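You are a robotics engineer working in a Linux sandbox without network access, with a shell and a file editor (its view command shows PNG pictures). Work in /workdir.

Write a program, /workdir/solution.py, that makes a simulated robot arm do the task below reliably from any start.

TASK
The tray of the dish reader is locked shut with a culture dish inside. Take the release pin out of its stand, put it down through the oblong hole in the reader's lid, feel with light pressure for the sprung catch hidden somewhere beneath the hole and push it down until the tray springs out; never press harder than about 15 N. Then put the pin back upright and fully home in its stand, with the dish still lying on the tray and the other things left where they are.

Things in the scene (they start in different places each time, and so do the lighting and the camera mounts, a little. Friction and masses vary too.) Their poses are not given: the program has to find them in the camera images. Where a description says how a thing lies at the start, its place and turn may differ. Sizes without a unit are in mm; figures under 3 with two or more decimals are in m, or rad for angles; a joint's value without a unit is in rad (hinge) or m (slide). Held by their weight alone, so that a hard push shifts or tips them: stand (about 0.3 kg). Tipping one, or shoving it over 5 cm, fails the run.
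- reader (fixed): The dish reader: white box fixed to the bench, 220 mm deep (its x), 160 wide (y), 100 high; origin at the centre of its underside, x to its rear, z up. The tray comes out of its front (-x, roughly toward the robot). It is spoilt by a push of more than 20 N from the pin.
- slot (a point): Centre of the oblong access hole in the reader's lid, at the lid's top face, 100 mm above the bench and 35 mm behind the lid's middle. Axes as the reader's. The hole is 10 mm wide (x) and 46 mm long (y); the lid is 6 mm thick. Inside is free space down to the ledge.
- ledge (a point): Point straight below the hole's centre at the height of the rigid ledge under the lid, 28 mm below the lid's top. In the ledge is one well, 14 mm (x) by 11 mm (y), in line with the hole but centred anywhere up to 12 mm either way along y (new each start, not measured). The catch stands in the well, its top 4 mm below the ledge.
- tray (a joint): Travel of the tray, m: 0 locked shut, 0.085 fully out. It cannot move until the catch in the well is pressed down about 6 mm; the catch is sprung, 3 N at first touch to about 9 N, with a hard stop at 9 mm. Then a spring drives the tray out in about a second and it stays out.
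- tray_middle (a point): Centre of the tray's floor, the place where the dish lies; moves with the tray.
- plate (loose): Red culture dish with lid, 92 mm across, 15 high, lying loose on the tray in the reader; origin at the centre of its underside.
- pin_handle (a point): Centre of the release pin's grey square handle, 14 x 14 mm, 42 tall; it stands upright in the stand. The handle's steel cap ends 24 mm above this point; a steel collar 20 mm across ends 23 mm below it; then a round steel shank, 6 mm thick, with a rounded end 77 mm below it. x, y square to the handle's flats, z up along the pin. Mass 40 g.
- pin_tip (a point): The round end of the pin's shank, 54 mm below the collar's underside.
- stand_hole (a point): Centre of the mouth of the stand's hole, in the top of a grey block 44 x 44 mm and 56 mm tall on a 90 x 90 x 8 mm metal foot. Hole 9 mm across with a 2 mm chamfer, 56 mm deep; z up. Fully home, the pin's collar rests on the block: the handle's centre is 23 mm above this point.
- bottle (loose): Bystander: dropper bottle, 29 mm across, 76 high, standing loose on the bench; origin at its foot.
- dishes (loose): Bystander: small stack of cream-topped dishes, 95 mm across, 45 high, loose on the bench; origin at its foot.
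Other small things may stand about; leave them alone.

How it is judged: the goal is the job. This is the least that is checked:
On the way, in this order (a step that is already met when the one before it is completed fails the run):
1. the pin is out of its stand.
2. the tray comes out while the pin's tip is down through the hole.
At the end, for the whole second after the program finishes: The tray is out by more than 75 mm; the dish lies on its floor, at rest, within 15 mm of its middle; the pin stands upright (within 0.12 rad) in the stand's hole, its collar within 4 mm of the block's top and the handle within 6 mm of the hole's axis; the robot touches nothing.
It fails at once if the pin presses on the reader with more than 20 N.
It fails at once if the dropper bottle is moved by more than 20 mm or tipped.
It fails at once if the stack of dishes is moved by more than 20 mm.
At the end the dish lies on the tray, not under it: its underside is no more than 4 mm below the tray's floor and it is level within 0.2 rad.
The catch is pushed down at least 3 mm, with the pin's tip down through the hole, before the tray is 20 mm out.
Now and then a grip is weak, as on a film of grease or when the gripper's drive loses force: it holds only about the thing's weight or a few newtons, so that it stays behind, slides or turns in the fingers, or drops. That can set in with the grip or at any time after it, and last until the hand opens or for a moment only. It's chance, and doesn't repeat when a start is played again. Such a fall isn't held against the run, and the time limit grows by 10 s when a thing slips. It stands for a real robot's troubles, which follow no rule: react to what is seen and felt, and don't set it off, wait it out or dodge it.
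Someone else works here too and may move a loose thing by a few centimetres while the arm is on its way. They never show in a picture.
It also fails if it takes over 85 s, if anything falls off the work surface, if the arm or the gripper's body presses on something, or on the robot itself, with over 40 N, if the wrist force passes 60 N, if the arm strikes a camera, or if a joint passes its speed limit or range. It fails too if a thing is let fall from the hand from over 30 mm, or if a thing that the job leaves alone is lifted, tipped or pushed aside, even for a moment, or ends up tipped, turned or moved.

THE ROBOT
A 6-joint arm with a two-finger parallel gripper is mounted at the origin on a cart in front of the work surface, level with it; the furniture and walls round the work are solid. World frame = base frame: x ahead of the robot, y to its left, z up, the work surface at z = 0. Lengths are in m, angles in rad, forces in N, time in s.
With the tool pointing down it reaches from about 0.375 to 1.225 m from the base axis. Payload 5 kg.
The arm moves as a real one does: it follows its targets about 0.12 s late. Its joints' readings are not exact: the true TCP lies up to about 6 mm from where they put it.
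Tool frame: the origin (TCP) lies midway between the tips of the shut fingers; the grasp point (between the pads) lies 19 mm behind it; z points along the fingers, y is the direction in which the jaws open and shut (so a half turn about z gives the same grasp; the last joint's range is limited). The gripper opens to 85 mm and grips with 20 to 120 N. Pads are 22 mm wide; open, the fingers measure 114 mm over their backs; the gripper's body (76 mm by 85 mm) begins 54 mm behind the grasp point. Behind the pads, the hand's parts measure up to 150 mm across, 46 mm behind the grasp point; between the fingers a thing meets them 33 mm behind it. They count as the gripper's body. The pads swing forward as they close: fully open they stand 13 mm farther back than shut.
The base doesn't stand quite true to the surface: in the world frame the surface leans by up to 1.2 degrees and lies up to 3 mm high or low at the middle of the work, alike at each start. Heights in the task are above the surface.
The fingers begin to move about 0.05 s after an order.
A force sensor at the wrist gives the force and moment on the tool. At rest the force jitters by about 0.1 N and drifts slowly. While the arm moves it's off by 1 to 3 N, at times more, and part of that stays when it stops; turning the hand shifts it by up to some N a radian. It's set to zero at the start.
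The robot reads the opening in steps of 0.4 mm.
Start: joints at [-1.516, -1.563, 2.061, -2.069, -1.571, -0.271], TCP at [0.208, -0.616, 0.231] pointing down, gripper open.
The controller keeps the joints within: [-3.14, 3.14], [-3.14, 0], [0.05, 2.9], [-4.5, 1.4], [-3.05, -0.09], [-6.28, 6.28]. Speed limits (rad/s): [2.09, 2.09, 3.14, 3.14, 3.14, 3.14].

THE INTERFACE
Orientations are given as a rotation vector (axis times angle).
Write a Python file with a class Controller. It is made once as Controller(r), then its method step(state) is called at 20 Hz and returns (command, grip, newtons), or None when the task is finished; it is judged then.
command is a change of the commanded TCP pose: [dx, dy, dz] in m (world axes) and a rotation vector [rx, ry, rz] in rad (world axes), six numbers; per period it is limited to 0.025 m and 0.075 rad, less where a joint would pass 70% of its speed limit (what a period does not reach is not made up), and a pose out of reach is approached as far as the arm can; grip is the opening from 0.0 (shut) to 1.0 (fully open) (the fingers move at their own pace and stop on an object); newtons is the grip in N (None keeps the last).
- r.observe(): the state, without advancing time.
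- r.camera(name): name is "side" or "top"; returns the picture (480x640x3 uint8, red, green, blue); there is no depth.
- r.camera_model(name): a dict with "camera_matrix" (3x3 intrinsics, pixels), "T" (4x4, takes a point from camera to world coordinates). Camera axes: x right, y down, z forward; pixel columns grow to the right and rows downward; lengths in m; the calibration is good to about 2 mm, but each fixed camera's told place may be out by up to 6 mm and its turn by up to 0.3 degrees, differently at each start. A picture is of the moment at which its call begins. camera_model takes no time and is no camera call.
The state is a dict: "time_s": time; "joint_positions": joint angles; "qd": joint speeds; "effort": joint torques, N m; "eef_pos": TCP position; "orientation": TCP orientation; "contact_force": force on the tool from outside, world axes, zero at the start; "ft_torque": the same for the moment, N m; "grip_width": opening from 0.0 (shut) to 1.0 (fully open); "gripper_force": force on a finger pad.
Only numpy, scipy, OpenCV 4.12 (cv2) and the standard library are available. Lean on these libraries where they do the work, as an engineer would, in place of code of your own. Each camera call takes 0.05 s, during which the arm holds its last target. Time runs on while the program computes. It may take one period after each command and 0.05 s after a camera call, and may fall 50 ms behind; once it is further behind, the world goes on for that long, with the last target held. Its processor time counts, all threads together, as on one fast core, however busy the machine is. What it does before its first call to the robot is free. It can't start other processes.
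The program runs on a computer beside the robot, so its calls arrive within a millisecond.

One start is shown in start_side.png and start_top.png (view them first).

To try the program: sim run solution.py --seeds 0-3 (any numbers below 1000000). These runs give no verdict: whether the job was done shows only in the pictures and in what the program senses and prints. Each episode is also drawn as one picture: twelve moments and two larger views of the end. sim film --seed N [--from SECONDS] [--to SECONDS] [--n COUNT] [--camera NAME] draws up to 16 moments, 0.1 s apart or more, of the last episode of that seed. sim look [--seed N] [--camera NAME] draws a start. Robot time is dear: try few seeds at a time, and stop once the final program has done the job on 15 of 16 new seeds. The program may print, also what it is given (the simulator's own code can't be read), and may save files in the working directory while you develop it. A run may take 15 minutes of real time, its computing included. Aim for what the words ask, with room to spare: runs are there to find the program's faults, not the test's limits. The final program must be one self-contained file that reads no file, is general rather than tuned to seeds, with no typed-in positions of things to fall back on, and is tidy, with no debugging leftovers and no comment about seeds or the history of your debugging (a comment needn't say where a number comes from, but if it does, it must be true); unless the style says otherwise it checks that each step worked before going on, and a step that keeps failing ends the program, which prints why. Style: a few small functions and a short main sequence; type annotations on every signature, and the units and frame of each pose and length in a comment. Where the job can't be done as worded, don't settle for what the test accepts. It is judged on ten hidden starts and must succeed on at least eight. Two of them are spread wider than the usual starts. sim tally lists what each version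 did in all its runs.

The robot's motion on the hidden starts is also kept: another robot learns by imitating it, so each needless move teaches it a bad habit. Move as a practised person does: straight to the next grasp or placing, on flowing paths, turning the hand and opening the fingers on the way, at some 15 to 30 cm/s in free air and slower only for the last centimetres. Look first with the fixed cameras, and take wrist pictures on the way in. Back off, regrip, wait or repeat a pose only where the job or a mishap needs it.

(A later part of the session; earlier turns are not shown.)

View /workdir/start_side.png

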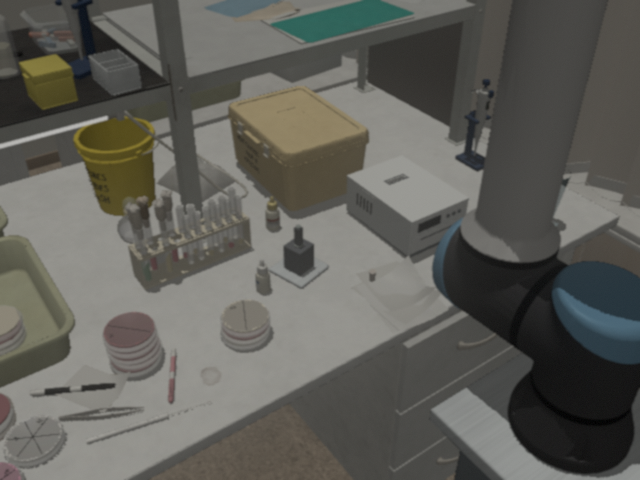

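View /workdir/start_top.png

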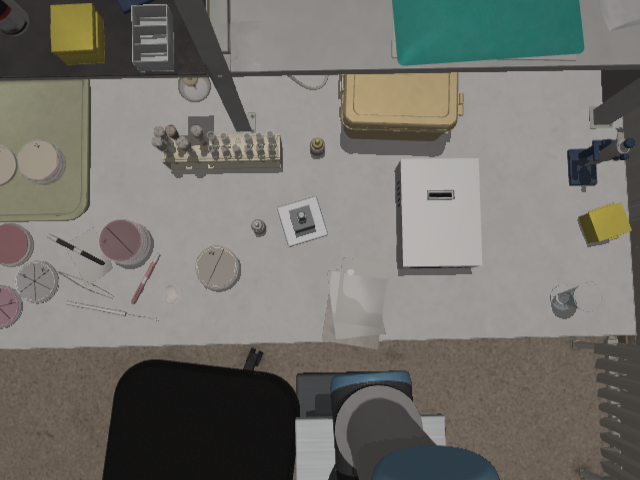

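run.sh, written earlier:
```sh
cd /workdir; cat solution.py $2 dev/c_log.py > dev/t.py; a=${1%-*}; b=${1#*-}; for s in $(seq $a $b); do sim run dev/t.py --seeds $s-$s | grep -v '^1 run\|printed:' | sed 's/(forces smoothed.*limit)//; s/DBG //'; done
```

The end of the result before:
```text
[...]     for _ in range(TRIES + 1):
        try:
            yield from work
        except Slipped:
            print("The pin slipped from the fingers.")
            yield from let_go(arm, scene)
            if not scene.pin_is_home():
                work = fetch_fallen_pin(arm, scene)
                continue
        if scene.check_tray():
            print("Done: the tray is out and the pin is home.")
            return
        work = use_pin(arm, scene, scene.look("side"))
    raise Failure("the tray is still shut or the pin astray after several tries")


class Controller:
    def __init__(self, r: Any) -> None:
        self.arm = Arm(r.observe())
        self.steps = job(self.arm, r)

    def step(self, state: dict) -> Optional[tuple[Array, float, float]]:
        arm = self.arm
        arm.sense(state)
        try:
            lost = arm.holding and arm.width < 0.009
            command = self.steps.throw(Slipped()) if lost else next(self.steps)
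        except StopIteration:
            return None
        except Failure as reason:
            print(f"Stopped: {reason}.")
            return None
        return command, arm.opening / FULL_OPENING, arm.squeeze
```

```bash
cd /workdir && time sim run solution.py --seeds 100-103
```

```text
seed 100: ran (24.49 s, 0.34 s of it while the program computed)
  peaks (forces smoothed over 0.04 s; joint_speed as a share of its limit): {'wrist_N': 10.24, 'joint_speed': 0.27}
  printed:
    Done: the tray is out and the pin is home.
seed 101: ran (24.95 s, 0.45 s of it while the program computed)
  peaks (forces smoothed over 0.04 s; joint_speed as a share of its limit): {'wrist_N': 10.74, 'joint_speed': 0.24}
  printed:
    Done: the tray is out and the pin is home.
seed 102: ran (25.16 s, 0.41 s of it while the program computed)
  peaks (forces smoothed over 0.04 s; joint_speed as a share of its limit): {'wrist_N': 10.65, 'joint_speed': 0.29}
  printed:
    Done: the tray is out and the pin is home.
seed 103: ran (24.3 s, 0.35 s of it while the program computed)
  peaks (forces smoothed over 0.04 s; joint_speed as a share of its limit): {'wrist_N': 11.13, 'joint_speed': 0.28}
  printed:
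    Done: the tray is out and the pin is home.
seed 100 drawn, picture: /workdir/pics/film_51_100.png
seed 101 drawn, picture: /workdir/pics/film_51_101.png
seed 102 drawn, picture: /workdir/pics/film_51_102.png
seed 103 drawn, picture: /workdir/pics/film_51_103.png
4 run

real	0m53.168s
user	0m0.032s
sys	0m0.011s
```

View /workdir/pics/film_51_100.png

View /workdir/pics/film_51_101.png

View /workdir/pics/film_51_102.png

View /workdir/pics/film_51_103.png

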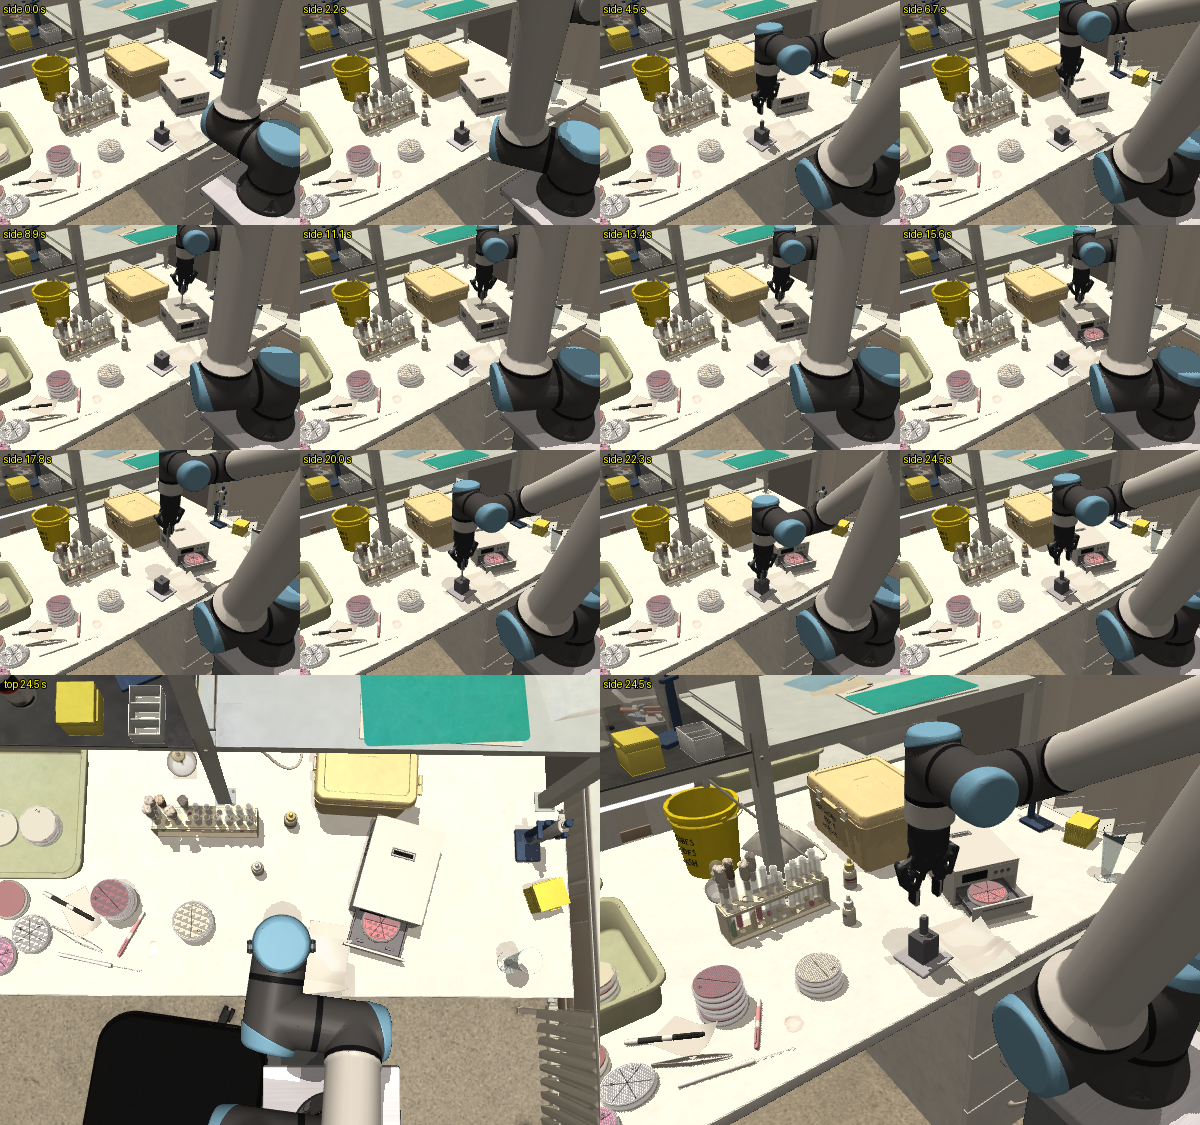

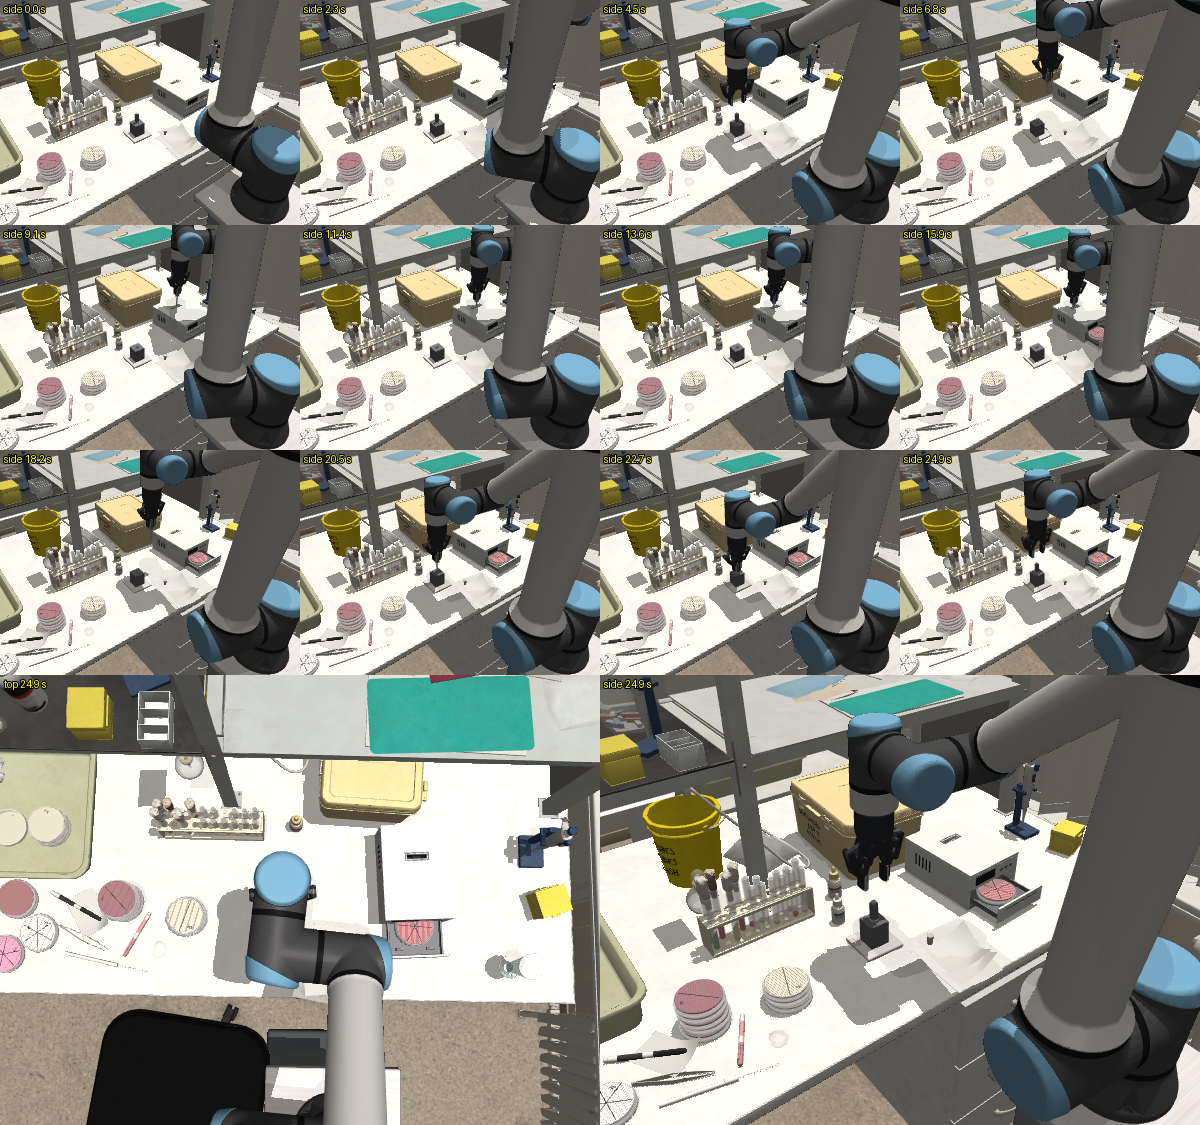

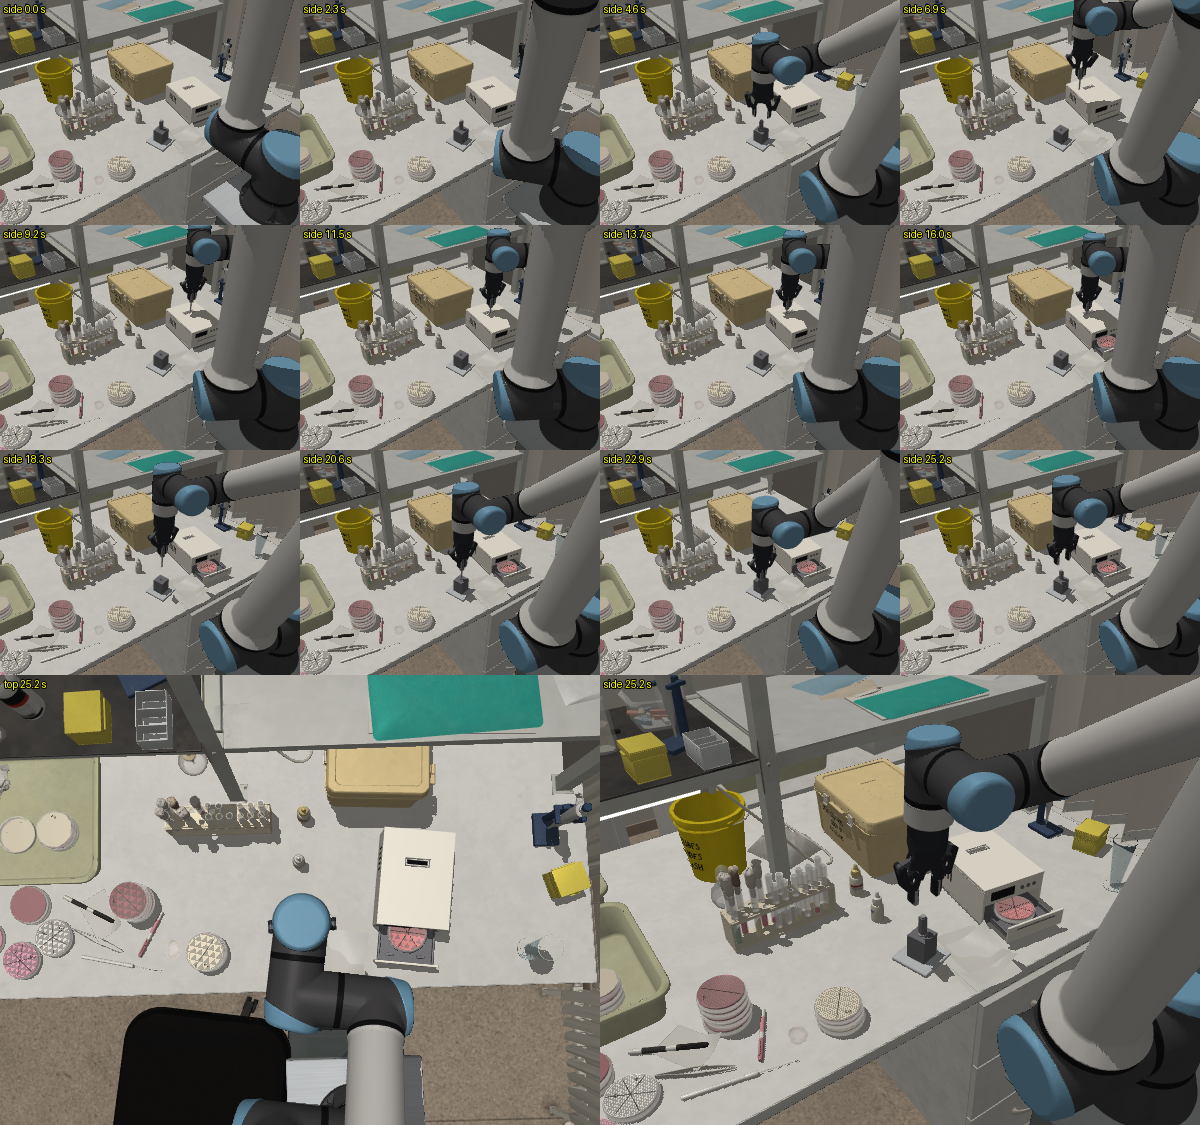

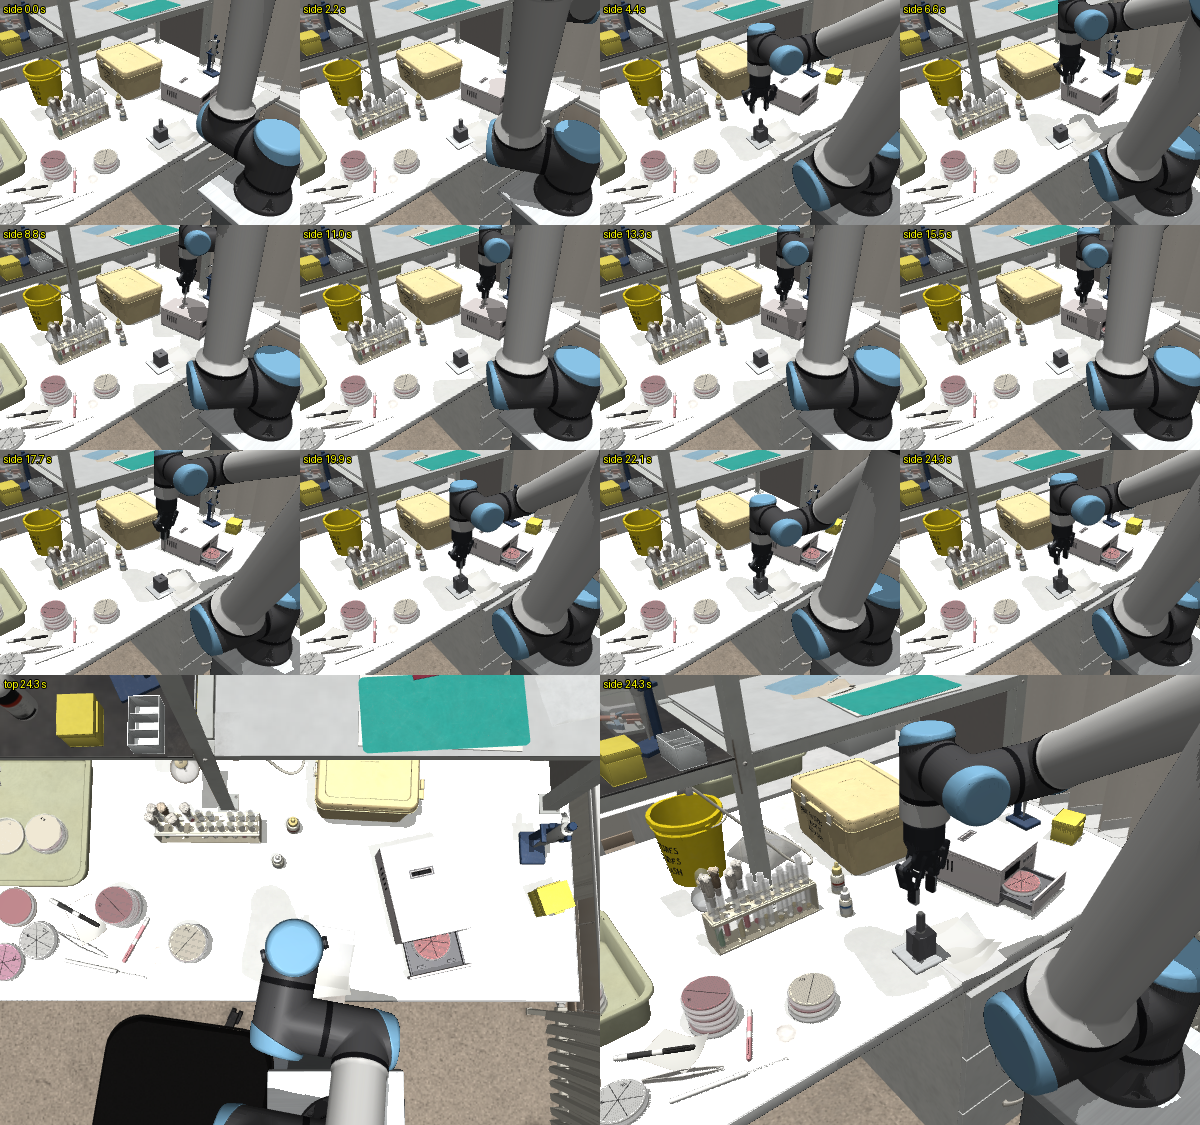

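```bash
cd /workdir && sim run solution.py --seeds 104-107
```

```text
seed 104: ran (25.87 s, 0.38 s of it while the program computed)
  peaks (forces smoothed over 0.04 s; joint_speed as a share of its limit): {'wrist_N': 10.43, 'joint_speed': 0.23}
  printed:
    Done: the tray is out and the pin is home.
seed 105: ran (24.11 s, 0.36 s of it while the program computed)
  peaks (forces smoothed over 0.04 s; joint_speed as a share of its limit): {'wrist_N': 11.07, 'joint_speed': 0.28}
  printed:
    Done: the tray is out and the pin is home.
seed 106: ran (26.86 s, 0.36 s of it while the program computed)
  peaks (forces smoothed over 0.04 s; joint_speed as a share of its limit): {'wrist_N': 10.15, 'joint_speed': 0.24}
  printed:
    Done: the tray is out and the pin is home.
seed 107: ran (23.61 s, 0.46 s of it while the program computed)
  peaks (forces smoothed over 0.04 s; joint_speed as a share of its limit): {'wrist_N': 10.61, 'joint_speed': 0.29}
  printed:
    Done: the tray is out and the pin is home.
seed 104 drawn, picture: /workdir/pics/film_55_104.png
seed 105 drawn, picture: /workdir/pics/film_55_105.png
seed 106 drawn, picture: /workdir/pics/film_55_106.png
seed 107 drawn, picture: /workdir/pics/film_55_107.png
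4 run
```

```bash
cd /workdir && cat > dev/ends.py <<'E'
import sys,cv2,numpy as np
ims=[cv2.imread(f)[675:] for f in sys.argv[1:]]
cv2.imwrite('dev/ends.png',np.vstack(ims))
E
python3 dev/ends.py pics/film_55_10[4-7].png
```

View /workdir/dev/ends.png

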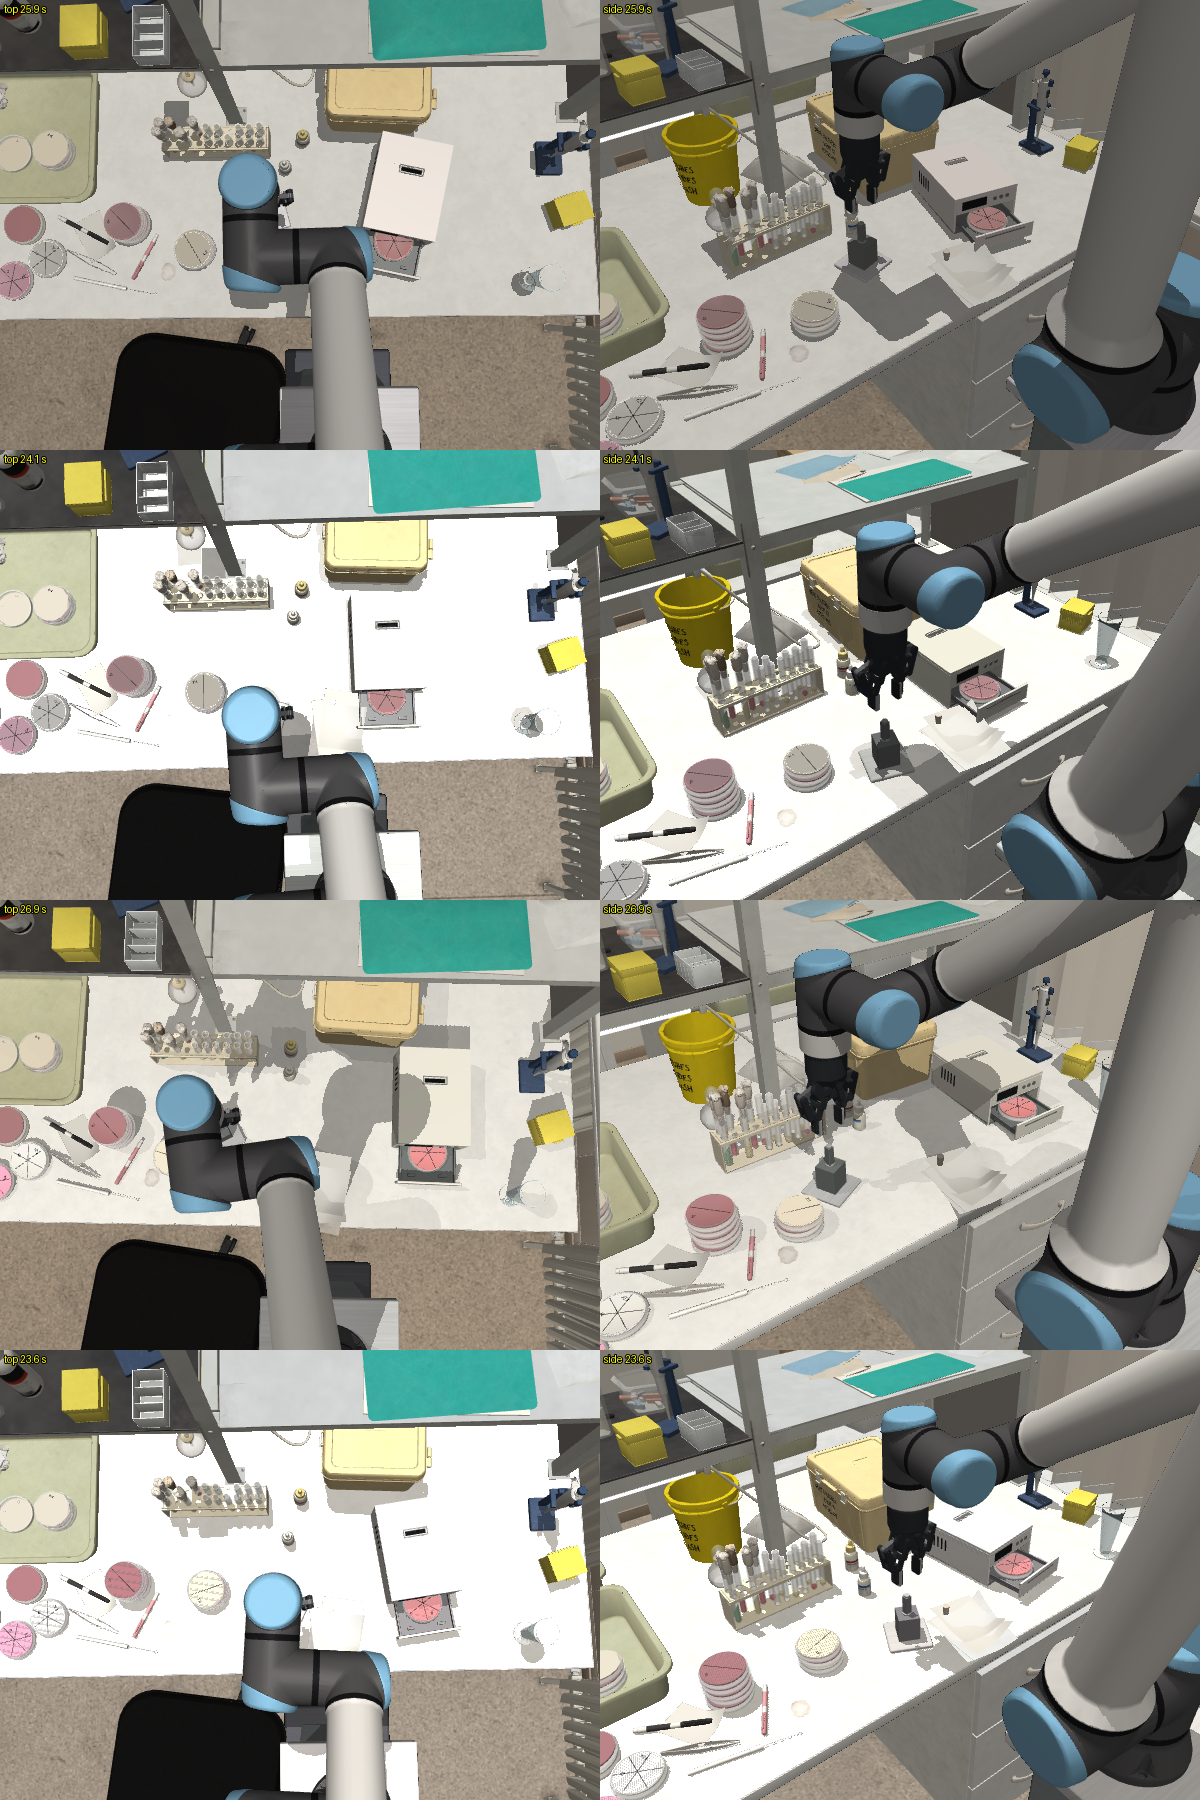

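```bash
cd /workdir && sim run solution.py --seeds 108-111 && python3 dev/ends.py pics/film_*_10[89].png pics/film_*_11[01].png
```

View /workdir/dev/ends.png

```text
seed 108: ran (24.21 s, 0.41 s of it while the program computed)
  peaks (forces smoothed over 0.04 s; joint_speed as a share of its limit): {'wrist_N': 10.91, 'joint_speed': 0.25}
  printed:
    Done: the tray is out and the pin is home.
seed 109: ran (23.02 s, 0.42 s of it while the program computed)
  peaks (forces smoothed over 0.04 s; joint_speed as a share of its limit): {'wrist_N': 14.69, 'joint_speed': 0.22}
  printed:
    Done: the tray is out and the pin is home.
seed 110: ran (22.89 s, 0.39 s of it while the program computed)
  peaks (forces smoothed over 0.04 s; joint_speed as a share of its limit): {'wrist_N': 10.59, 'joint_speed': 0.24}
  printed:
    Done: the tray is out and the pin is home.
seed 111: ran (22.81 s, 0.41 s of it while the program computed)
  peaks (forces smoothed over 0.04 s; joint_speed as a share of its limit): {'wrist_N': 10.91, 'joint_speed': 0.29}
  printed:
    Done: the tray is out and the pin is home.
seed 108 drawn, picture: /workdir/pics/film_59_108.png
seed 109 drawn, picture: /workdir/pics/film_59_109.png
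seed 110 drawn, picture: /workdir/pics/film_59_110.png
seed 111 drawn, picture: /workdir/pics/film_59_111.png
4 run
```

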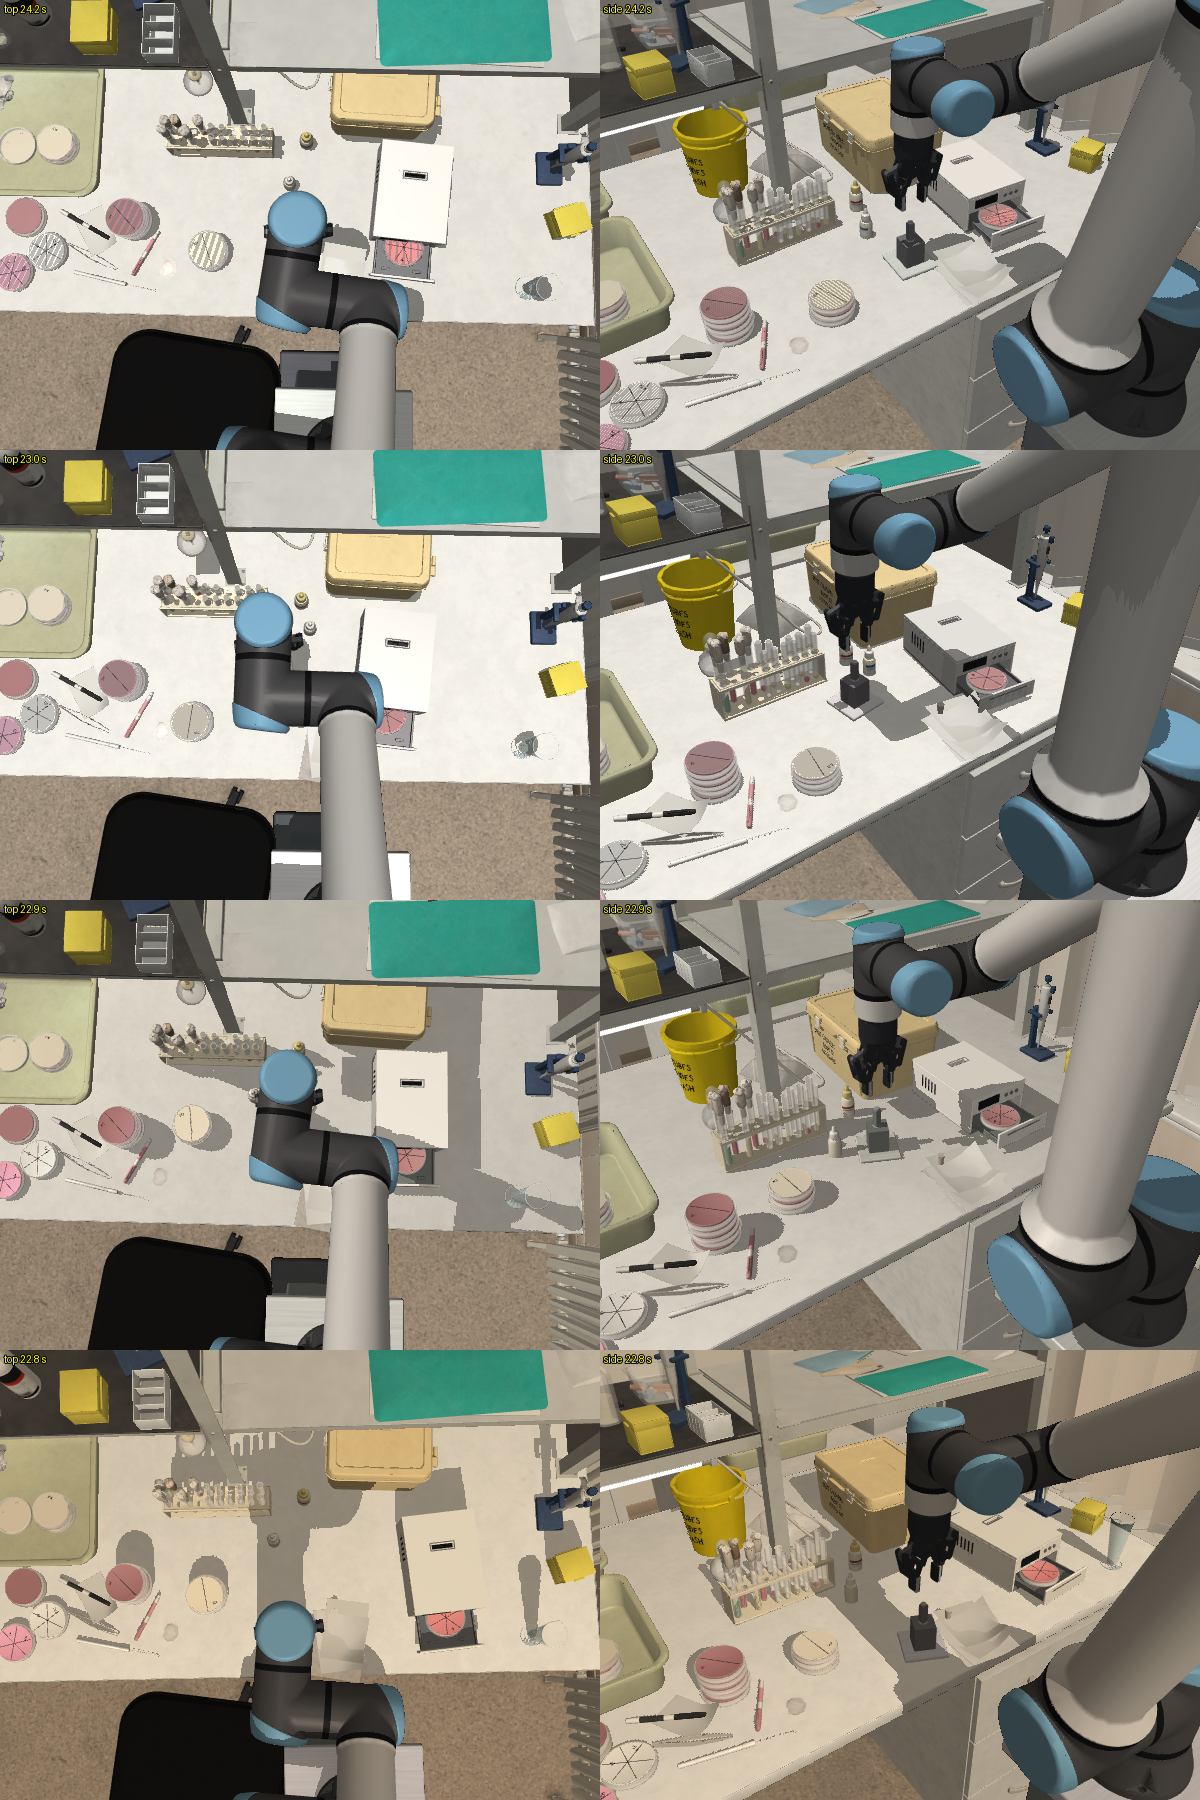

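```bash
cd /workdir && bash dev/run.sh 109-109; cat dev/c_log.py dev/show.py; ls data | tail -3
```

```text
seed 109: ran (22.76 s, 0.26 s of it while the program computed)
  peaks : {'wrist_N': 14.12, 'joint_speed': 0.22}
    find_shank (array([-0.3, -0.4, -1.5]), 0.0)
    find_shank (array([1.3, 2.1, 4.5]), 0.0)
    Done: the tray is out and the pin is home.
    {'travel': 3.2, 'take_pin': 2.0, 'carry': 3.5, 'release_tray': 11.3, 'return_pin': 16.3, '': 1.3} log 24 minGripF 43.7
seed 109 drawn, picture: /workdir/pics/film_60_109.png


import pickle as _pk, glob as _gl
_C = Controller
class _R:
    def __init__(s, r): s.r=r; s.pics=[]; s.camera_model=r.camera_model; s.observe=r.observe
    def camera(s, n):
        st=s.r.observe(); im=s.r.camera(n); s.pics.append((n,st,im)); return im
class Controller(_C):
    def __init__(s, r):
        s.log=[]; s.robot=_R(r); super().__init__(s.robot)
    def step(s, st):
        try: out=super().step(st)
        except Exception:
            s.dump(); raise
        g=s.steps; names=[]
        while g is not None and getattr(g,'gi_frame',None): names.append(g.gi_code.co_name); g=g.gi_yieldfrom
        s.log.append(('/'.join(names[1:]),st,s.arm.goal,s.arm.place,s.arm.force))
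        if out is None or st['time_s']>84.5 and not hasattr(s,'d'): s.dump()
        return out
    def dump(s):
        s.d=1;k=len(_gl.glob('/workdir/data/r*.pk')); r=s.robot
        _pk.dump(dict(log=s.log,pics=r.pics,top=r.camera_model('top'),side=r.camera_model('side')),open(f'/workdir/data/r{k:03d}.pk','wb'))
        h=[l[1] for l in s.log if 'grip' not in l[0] and 'release/' not in l[0]+'/' and 0.1<l[1]['grip_width']<0.25]
        pk={}
        for l in s.log: n=([x for x in l[0].split('/') if x!='use_pin']+[''])[0]; pk[n]=max(pk.get(n,0),round(float(np.linalg.norm(l[1]['contact_force'])),1))
        print(pk,'log',k,'minGripF',round(min([x['gripper_force'] for x in h],default=-1),1))

def _wrap(name, fmt):
    f=globals()[name]
    def g(*a,**k):
        r=f(*a,**k); print(name, fmt(r,*a)); return r
    globals()[name]=g
_wrap('find_shank', lambda r,side,tip: r and (((r[0]-tip)*1e3).round(1), round(float(r[1]),2)))
_wrap('find_fallen_pin', lambda r,*a: r.round(3))
_ts=Scene.track_stand
def _t2(s,side):
    r=_ts(s,side)
    if r>.002: print('stand moved',round(r*1e3,1))
    return r
Scene.track_stand=_t2
import pickle,sys,numpy as np
np.set_printoptions(suppress=True,linewidth=200)
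d=pickle.load(open(f'data/r{int(sys.argv[1]):03d}.pk','rb'));a,b=map(float,sys.argv[2:4]);k=int(sys.argv[4]) if len(sys.argv)>4 else 1
for n,s,g,p,f in d['log'][::k]:
    if a<=s['time_s']<=b: print('%.2f'%s['time_s'],n[-28:],(p*1e3).round(1),((g-p)*1e3).round(1),f.round(1),round(s['grip_width']*85,1),round(s['gripper_force']))
r023.pk
r024.pk
stands.pk
```

```bash
cd /workdir && python3 dev/show.py 24 16.8 22.8
```

```text
16.81 e_pin/return_pin/carry/glide [597.2  81.5 159.4] [-4.7 43.8 -0.2] [-0.  -0.   1.1] 15.0 44
16.86 e_pin/return_pin/carry/glide [595.8  95.1 159.4] [-4.5 42.3 -1.5] [-0.   0.   0.3] 15.0 44
16.91 e_pin/return_pin/carry/glide [594.4 108.7 159.3] [-4.2 38.9 -3.8] [-0.   0.1 -0.6] 15.0 44
16.96 e_pin/return_pin/carry/glide [593.1 121.7 158.8] [-3.7 33.9 -6.6] [-0.   0.3 -0.5] 15.0 44
17.01 e_pin/return_pin/carry/glide [591.9 133.7 157.6] [-3.1 27.9 -9.6] [-0.1  0.4  0.4] 15.0 44
17.06 e_pin/return_pin/carry/glide [590.9 143.9 155.5] [ -2.5  21.8 -12.3] [-0.1  0.5 -0.2] 15.0 44
17.11 e_pin/return_pin/carry/glide [590.  152.4 152.5] [ -1.9  15.8 -14.9] [-0.1  0.5  0.5] 15.0 44
17.16 e_pin/return_pin/carry/glide [589.3 158.9 148.5] [ -1.3  10.3 -17.7] [-0.1  0.4  0.4] 15.0 44
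17.21 e_pin/return_pin/carry/glide [588.8 163.5 143.8] [ -0.8   5.7 -21.5] [-0.1  0.4  0.9] 15.0 44
17.26 e_pin/return_pin/carry/glide [588.5 166.6 138.3] [ -0.5   2.7 -23.8] [-0.1  0.4  0.7] 15.0 44
17.31 e_pin/return_pin/carry/glide [588.3 168.2 131.5] [ -0.3   1.1 -23.1] [-0.   0.2  1.1] 15.0 44
17.36 e_pin/return_pin/carry/glide [588.2 168.9 124. ] [ -0.2   0.4 -19.9] [0.  0.1 0.4] 15.0 44
17.41 e_pin/return_pin/carry/glide [588.  169.1 116.8] [ -0.    0.1 -15.1] [-0.   0.  -0.7] 15.0 44
17.46 e_pin/return_pin/carry/glide [588.  169.2 110.7] [  0.1   0.  -10.1] [ 0.  -0.  -1.3] 15.0 44
17.51 se_pin/return_pin/carry/wait [587.8 169.3 106.1] [ 0.3  0.  -5.5] [ 0.  -0.  -0.5] 15.0 44
17.56 se_pin/return_pin/carry/wait [587.7 169.3 103.1] [ 0.3 -0.  -2.5] [ 0.   0.  -0.4] 15.0 44
17.61 se_pin/return_pin/enter/wait [589.  171.4 105.9] [ 0.4  0.  -0.8] [-0. -0.  0.] 15.0 44
17.71 e_pin/return_pin/enter/glide [589.2 171.4 105.1] [ 0.1 -0.1 -0.7] [-0. -0.  0.] 15.0 44
17.76 e_pin/return_pin/enter/glide [589.3 171.4 105. ] [-0.1 -0.3 -3. ] [-0.   0.   0.4] 15.0 44
17.81 e_pin/return_pin/enter/glide [589.3 171.3 104.8] [-0.3 -0.7 -6.6] [-0.  -0.   0.4] 15.0 44
17.86 e_pin/return_pin/enter/glide [589.4 171.2 103.9] [ -0.7  -1.1 -11. ] [-0.   0.   0.5] 15.0 44
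17.91 e_pin/return_pin/enter/glide [589.4 171.  101.7] [ -0.9  -1.3 -14.4] [-0.   0.   1.2] 15.0 44
17.96 e_pin/return_pin/enter/glide [589.2 170.6  98.2] [ -0.9  -1.2 -16.6] [-0.   0.   1.4] 15.0 44
18.01 e_pin/return_pin/enter/glide [589.  170.2  93.6] [ -0.7  -0.9 -17.6] [-0.  -0.   0.3] 15.0 44
18.06 e_pin/return_pin/enter/glide [588.7 169.8  88.3] [ -0.4  -0.5 -17.8] [-0.  -0.1  0.3] 15.0 44
18.11 e_pin/return_pin/enter/glide [588.5 169.6  82.8] [ -0.2  -0.3 -16.5] [-0.1 -0.   0.4] 15.0 44
18.16 e_pin/return_pin/enter/glide [588.4 169.5  77.3] [ -0.1  -0.1 -13.6] [-0.  -0.   0.3] 15.0 44
18.21 e_pin/return_pin/enter/glide [588.3 169.4  72.2] [ 0.  -0.1 -9.6] [-0.  -0.  -0.7] 15.0 44
18.26 n/return_pin/enter/feel_down [588.1 169.4  68. ] [ 0.2 -0.  -5.8] [-0.  -0.  -0.1] 15.0 44
18.31 n/return_pin/enter/feel_down [588.1 169.3  65.1] [ 0.2  0.  -3.2] [-0.   0.  -0.5] 15.0 44
18.36 n/return_pin/enter/feel_down [588.  169.3  63.3] [ 0.3  0.  -1.8] [-0.   0.  -0.2] 15.0 44
18.41 n/return_pin/enter/feel_down [588.1 169.4  62.5] [ 0.2 -0.  -1.3] [-0.  -0.  -0.4] 15.0 44
18.46 n/return_pin/enter/feel_down [588.2 169.4  62. ] [ 0.1 -0.  -1.1] [-0.  -0.  -0.2] 15.0 44
18.51 n/return_pin/enter/feel_down [588.2 169.4  61.5] [ 0.1 -0.  -1. ] [-0.  -0.   0.2] 15.0 44
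18.56 n/return_pin/enter/feel_down [588.3 169.4  61.2] [ 0.1 -0.  -1.1] [ 0.  -0.   0.1] 15.0 44
18.61 n/return_pin/enter/feel_down [588.3 169.4  60.9] [ 0.  -0.  -1.1] [0.1 0.  0.3] 15.0 44
18.66 n/return_pin/enter/feel_down [588.3 169.4  60.5] [-0.  -0.  -1.1] [ 0.2 -0.   0.1] 15.0 44
18.71 n/return_pin/enter/feel_down [588.3 169.4  60.2] [ 0.  -0.  -1.1] [ 0.4 -0.  -0. ] 15.0 44
18.76 n/return_pin/enter/feel_down [588.3 169.4  59.8] [ 0.  -0.  -1.1] [ 0.4 -0.  -0.1] 15.0 44
18.81 n/return_pin/enter/feel_down [588.3 169.4  59.5] [ 0.  -0.  -1.1] [ 0.5 -0.   0.1] 15.0 44
18.86 n/return_pin/enter/feel_down [588.4 169.4  59.2] [ 0.  -0.  -1.1] [ 0.5 -0.   0.2] 15.0 44
18.91 n/return_pin/enter/feel_down [588.4 169.4  58.8] [ 0.  -0.  -1.2] [ 0.5 -0.   0.1] 15.0 44
18.96 n/return_pin/enter/feel_down [588.4 169.3  58.5] [ 0.  -0.  -1.1] [0.5 0.  0.3] 15.0 44
19.01 n/return_pin/enter/feel_down [588.4 169.3  58.1] [ 0.1  0.  -1.1] [0.4 0.  0.2] 15.0 44
19.06 n/return_pin/enter/feel_down [588.4 169.3  57.7] [ 0.  -0.  -1.1] [0.4 0.  0.4] 15.0 44
19.11 n/return_pin/enter/feel_down [588.4 169.3  57.4] [-0.   0.  -1.1] [ 0.4 -0.   0. ] 15.0 44
19.16 n/return_pin/enter/feel_down [588.4 169.4  57.1] [ 0.  -0.  -1.1] [0.3 0.  0.2] 15.0 44
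19.21 n/return_pin/enter/feel_down [588.4 169.3  56.7] [ 0.   0.  -1.1] [0.3 0.  0.3] 15.0 44
19.26 n/return_pin/enter/feel_down [588.4 169.4  56.3] [ 0.  -0.  -1.1] [0.3 0.  0.3] 15.0 44
19.31 n/return_pin/enter/feel_down [588.5 169.4  56. ] [-0.  -0.  -1.1] [ 0.3 -0.   0.1] 15.0 44
19.36 n/return_pin/enter/feel_down [588.5 169.4  55.6] [-0.  -0.  -1.1] [0.2 0.  0.3] 15.0 44
19.41 n/return_pin/enter/feel_down [588.4 169.3  55.3] [ 0.   0.  -1.1] [0.3 0.  0.4] 15.0 44
19.46 n/return_pin/enter/feel_down [588.5 169.3  55. ] [-0.   0.  -1.1] [ 0.2 -0.   0.5] 15.0 44
19.51 n/return_pin/enter/feel_down [588.4 169.4  54.6] [ 0.  -0.  -1.1] [ 0.2 -0.  -0.1] 15.0 44
19.56 n/return_pin/enter/feel_down [588.4 169.4  54.2] [ 0.  -0.  -1.1] [ 0.2  0.  -0.1] 15.0 44
19.61 n/return_pin/enter/feel_down [588.4 169.3  53.9] [ 0.   0.  -1.1] [0.2 0.  0. ] 15.0 44
19.66 /return_pin/lower_home/glide [588.4 169.3  53.5] [ 0.  -0.  -1.5] [ 0.1 -0.   0.1] 15.0 44
19.71 /return_pin/lower_home/glide [588.5 169.4  53.2] [-0.  -0.  -3.5] [0.1 0.  0.1] 15.0 44
19.76 /return_pin/lower_home/glide [588.4 169.3  52.6] [ 0.  -0.  -6.6] [ 0.  -0.   0.2] 15.0 44
19.81 /return_pin/lower_home/glide [588.5 169.4  51.6] [-0.1 -0.  -9.3] [-0.  -0.   0.3] 15.0 44
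19.86 /return_pin/lower_home/glide [588.6 169.4  49.5] [ -0.2  -0.  -11. ] [-0.  -0.   0.7] 15.0 44
19.91 /return_pin/lower_home/glide [588.6 169.4  46.4] [ -0.1  -0.  -11.7] [-0.  -0.  -0.1] 15.0 44
19.96 /return_pin/lower_home/glide [588.5 169.4  43. ] [ -0.1  -0.  -12. ] [-0.  -0.  -0.4] 15.0 44
20.01 /return_pin/lower_home/glide [588.5 169.4  39.3] [ -0.   -0.  -12.1] [-0.   0.   0.4] 15.0 44
20.06 /return_pin/lower_home/glide [588.5 169.4  35.5] [ -0.   -0.  -12.1] [-0.  -0.  -0.8] 15.0 44
20.11 /return_pin/lower_home/glide [588.5 169.3  31.8] [ -0.    0.  -12.1] [-0.  -0.  -0.3] 15.0 44
20.16 /return_pin/lower_home/glide [588.5 169.4  28. ] [ -0.   -0.  -12.2] [-0. -0. -0.] 15.0 44
20.21 /return_pin/lower_home/glide [588.4 169.3  24.2] [  0.  -0. -12.] [-0. -0. -0.] 15.0 44
20.26 /return_pin/lower_home/glide [588.4 169.3  20.5] [  0.    0.  -10.9] [-0. -0.  1.] 15.0 44
20.31 /return_pin/lower_home/glide [588.4 169.4  16.7] [ 0.1 -0.  -8.1] [ 0.  -0.   0.7] 15.0 44
20.36 rn_pin/lower_home/touch_down [588.4 169.3  13.3] [ 0.1 -0.  -5. ] [-0.  -0.   0.2] 15.0 44
20.41 rn_pin/lower_home/touch_down [588.2 169.3  10.8] [ 0.2 -0.  -2.7] [-0.  -0.  -0.6] 15.0 44
20.46 rn_pin/lower_home/touch_down [588.2 169.3   9.3] [ 0.2  0.  -1.5] [-0.   0.  -0.4] 15.0 44
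20.51 rn_pin/lower_home/touch_down [588.6 169.3   8.9] [-0.4 -0.   0.4] [-2.  -0.1 14.9] 15.0 45
20.56 in/return_pin/let_go/release [588.  167.7  67.5] [-0.8  0.   0.3] [-2.6 -0.  16.2] 15.0 45
20.66 in/return_pin/let_go/release [587.5 167.7  67.7] [-0.4 -0.   0.1] [ 0.1 -0.   1.1] 15.0 44
20.71 in/return_pin/let_go/release [587.3 167.7  67.7] [-0.1 -0.   0.1] [-0.1 -0.   0.6] 20.8 0
20.76 _pin/return_pin/let_go/glide [587.2 167.7  67.8] [-0.  -0.   0.8] [-0.  -0.   0.6] 28.1 0
20.81 _pin/return_pin/let_go/glide [587.1 167.7  67.8] [ 0.  -0.   3.1] [-0.  -0.   0.5] 35.8 0
20.86 _pin/return_pin/let_go/glide [587.1 167.7  68.1] [ 0.1 -0.   6.7] [-0.  -0.1 -0.4] 43.1 0
20.91 _pin/return_pin/let_go/glide [587.  167.6  69. ] [ 0.1  0.  11.2] [-0.  -0.1 -0.5] 46.0 0
20.96 _pin/return_pin/let_go/glide [587.  167.7  71.2] [ 0.2 -0.  16. ] [-0.  -0.1 -0.6] 46.0 0
21.01 _pin/return_pin/let_go/glide [586.9 167.7  74.7] [ 0.3  0.  21. ] [ 0.   0.  -0.8] 46.0 0
21.06 _pin/return_pin/let_go/glide [586.9 167.6  79.8] [ 0.2  0.  25.9] [-0.  -0.  -1.4] 46.0 0
21.11 _pin/return_pin/let_go/glide [586.9 167.6  86.3] [ 0.2  0.  29.4] [-0.  -0.  -0.5] 46.0 0
21.16 _pin/return_pin/let_go/glide [586.9 167.6  94.4] [ 0.2  0.  29.8] [-0.  -0.   0.2] 46.0 0
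21.21 _pin/return_pin/let_go/glide [587.1 167.7 103.7] [ 0.1 -0.  27.6] [-0.  -0.   0.6] 46.0 0
21.26 _pin/return_pin/let_go/glide [587.2 167.7 112.9] [-0.1 -0.  23.7] [-0.  -0.1  0.5] 46.0 0
21.31 _pin/return_pin/let_go/glide [587.4 167.7 121.5] [-0.2 -0.  19. ] [-0.  -0.1  1. ] 46.0 0
21.36 _pin/return_pin/let_go/glide [587.5 167.7 128.7] [-0.3 -0.  14.1] [-0.  -0.1  1.4] 46.0 0
21.41 _pin/return_pin/let_go/glide [587.5 167.7 134.5] [-0.3 -0.   9.1] [-0.1 -0.1  0.6] 46.0 0
21.46  [587.5 167.7 138.7] [-0.3 -0.   4.8] [-0.1 -0.1  1. ] 46.0 0
```

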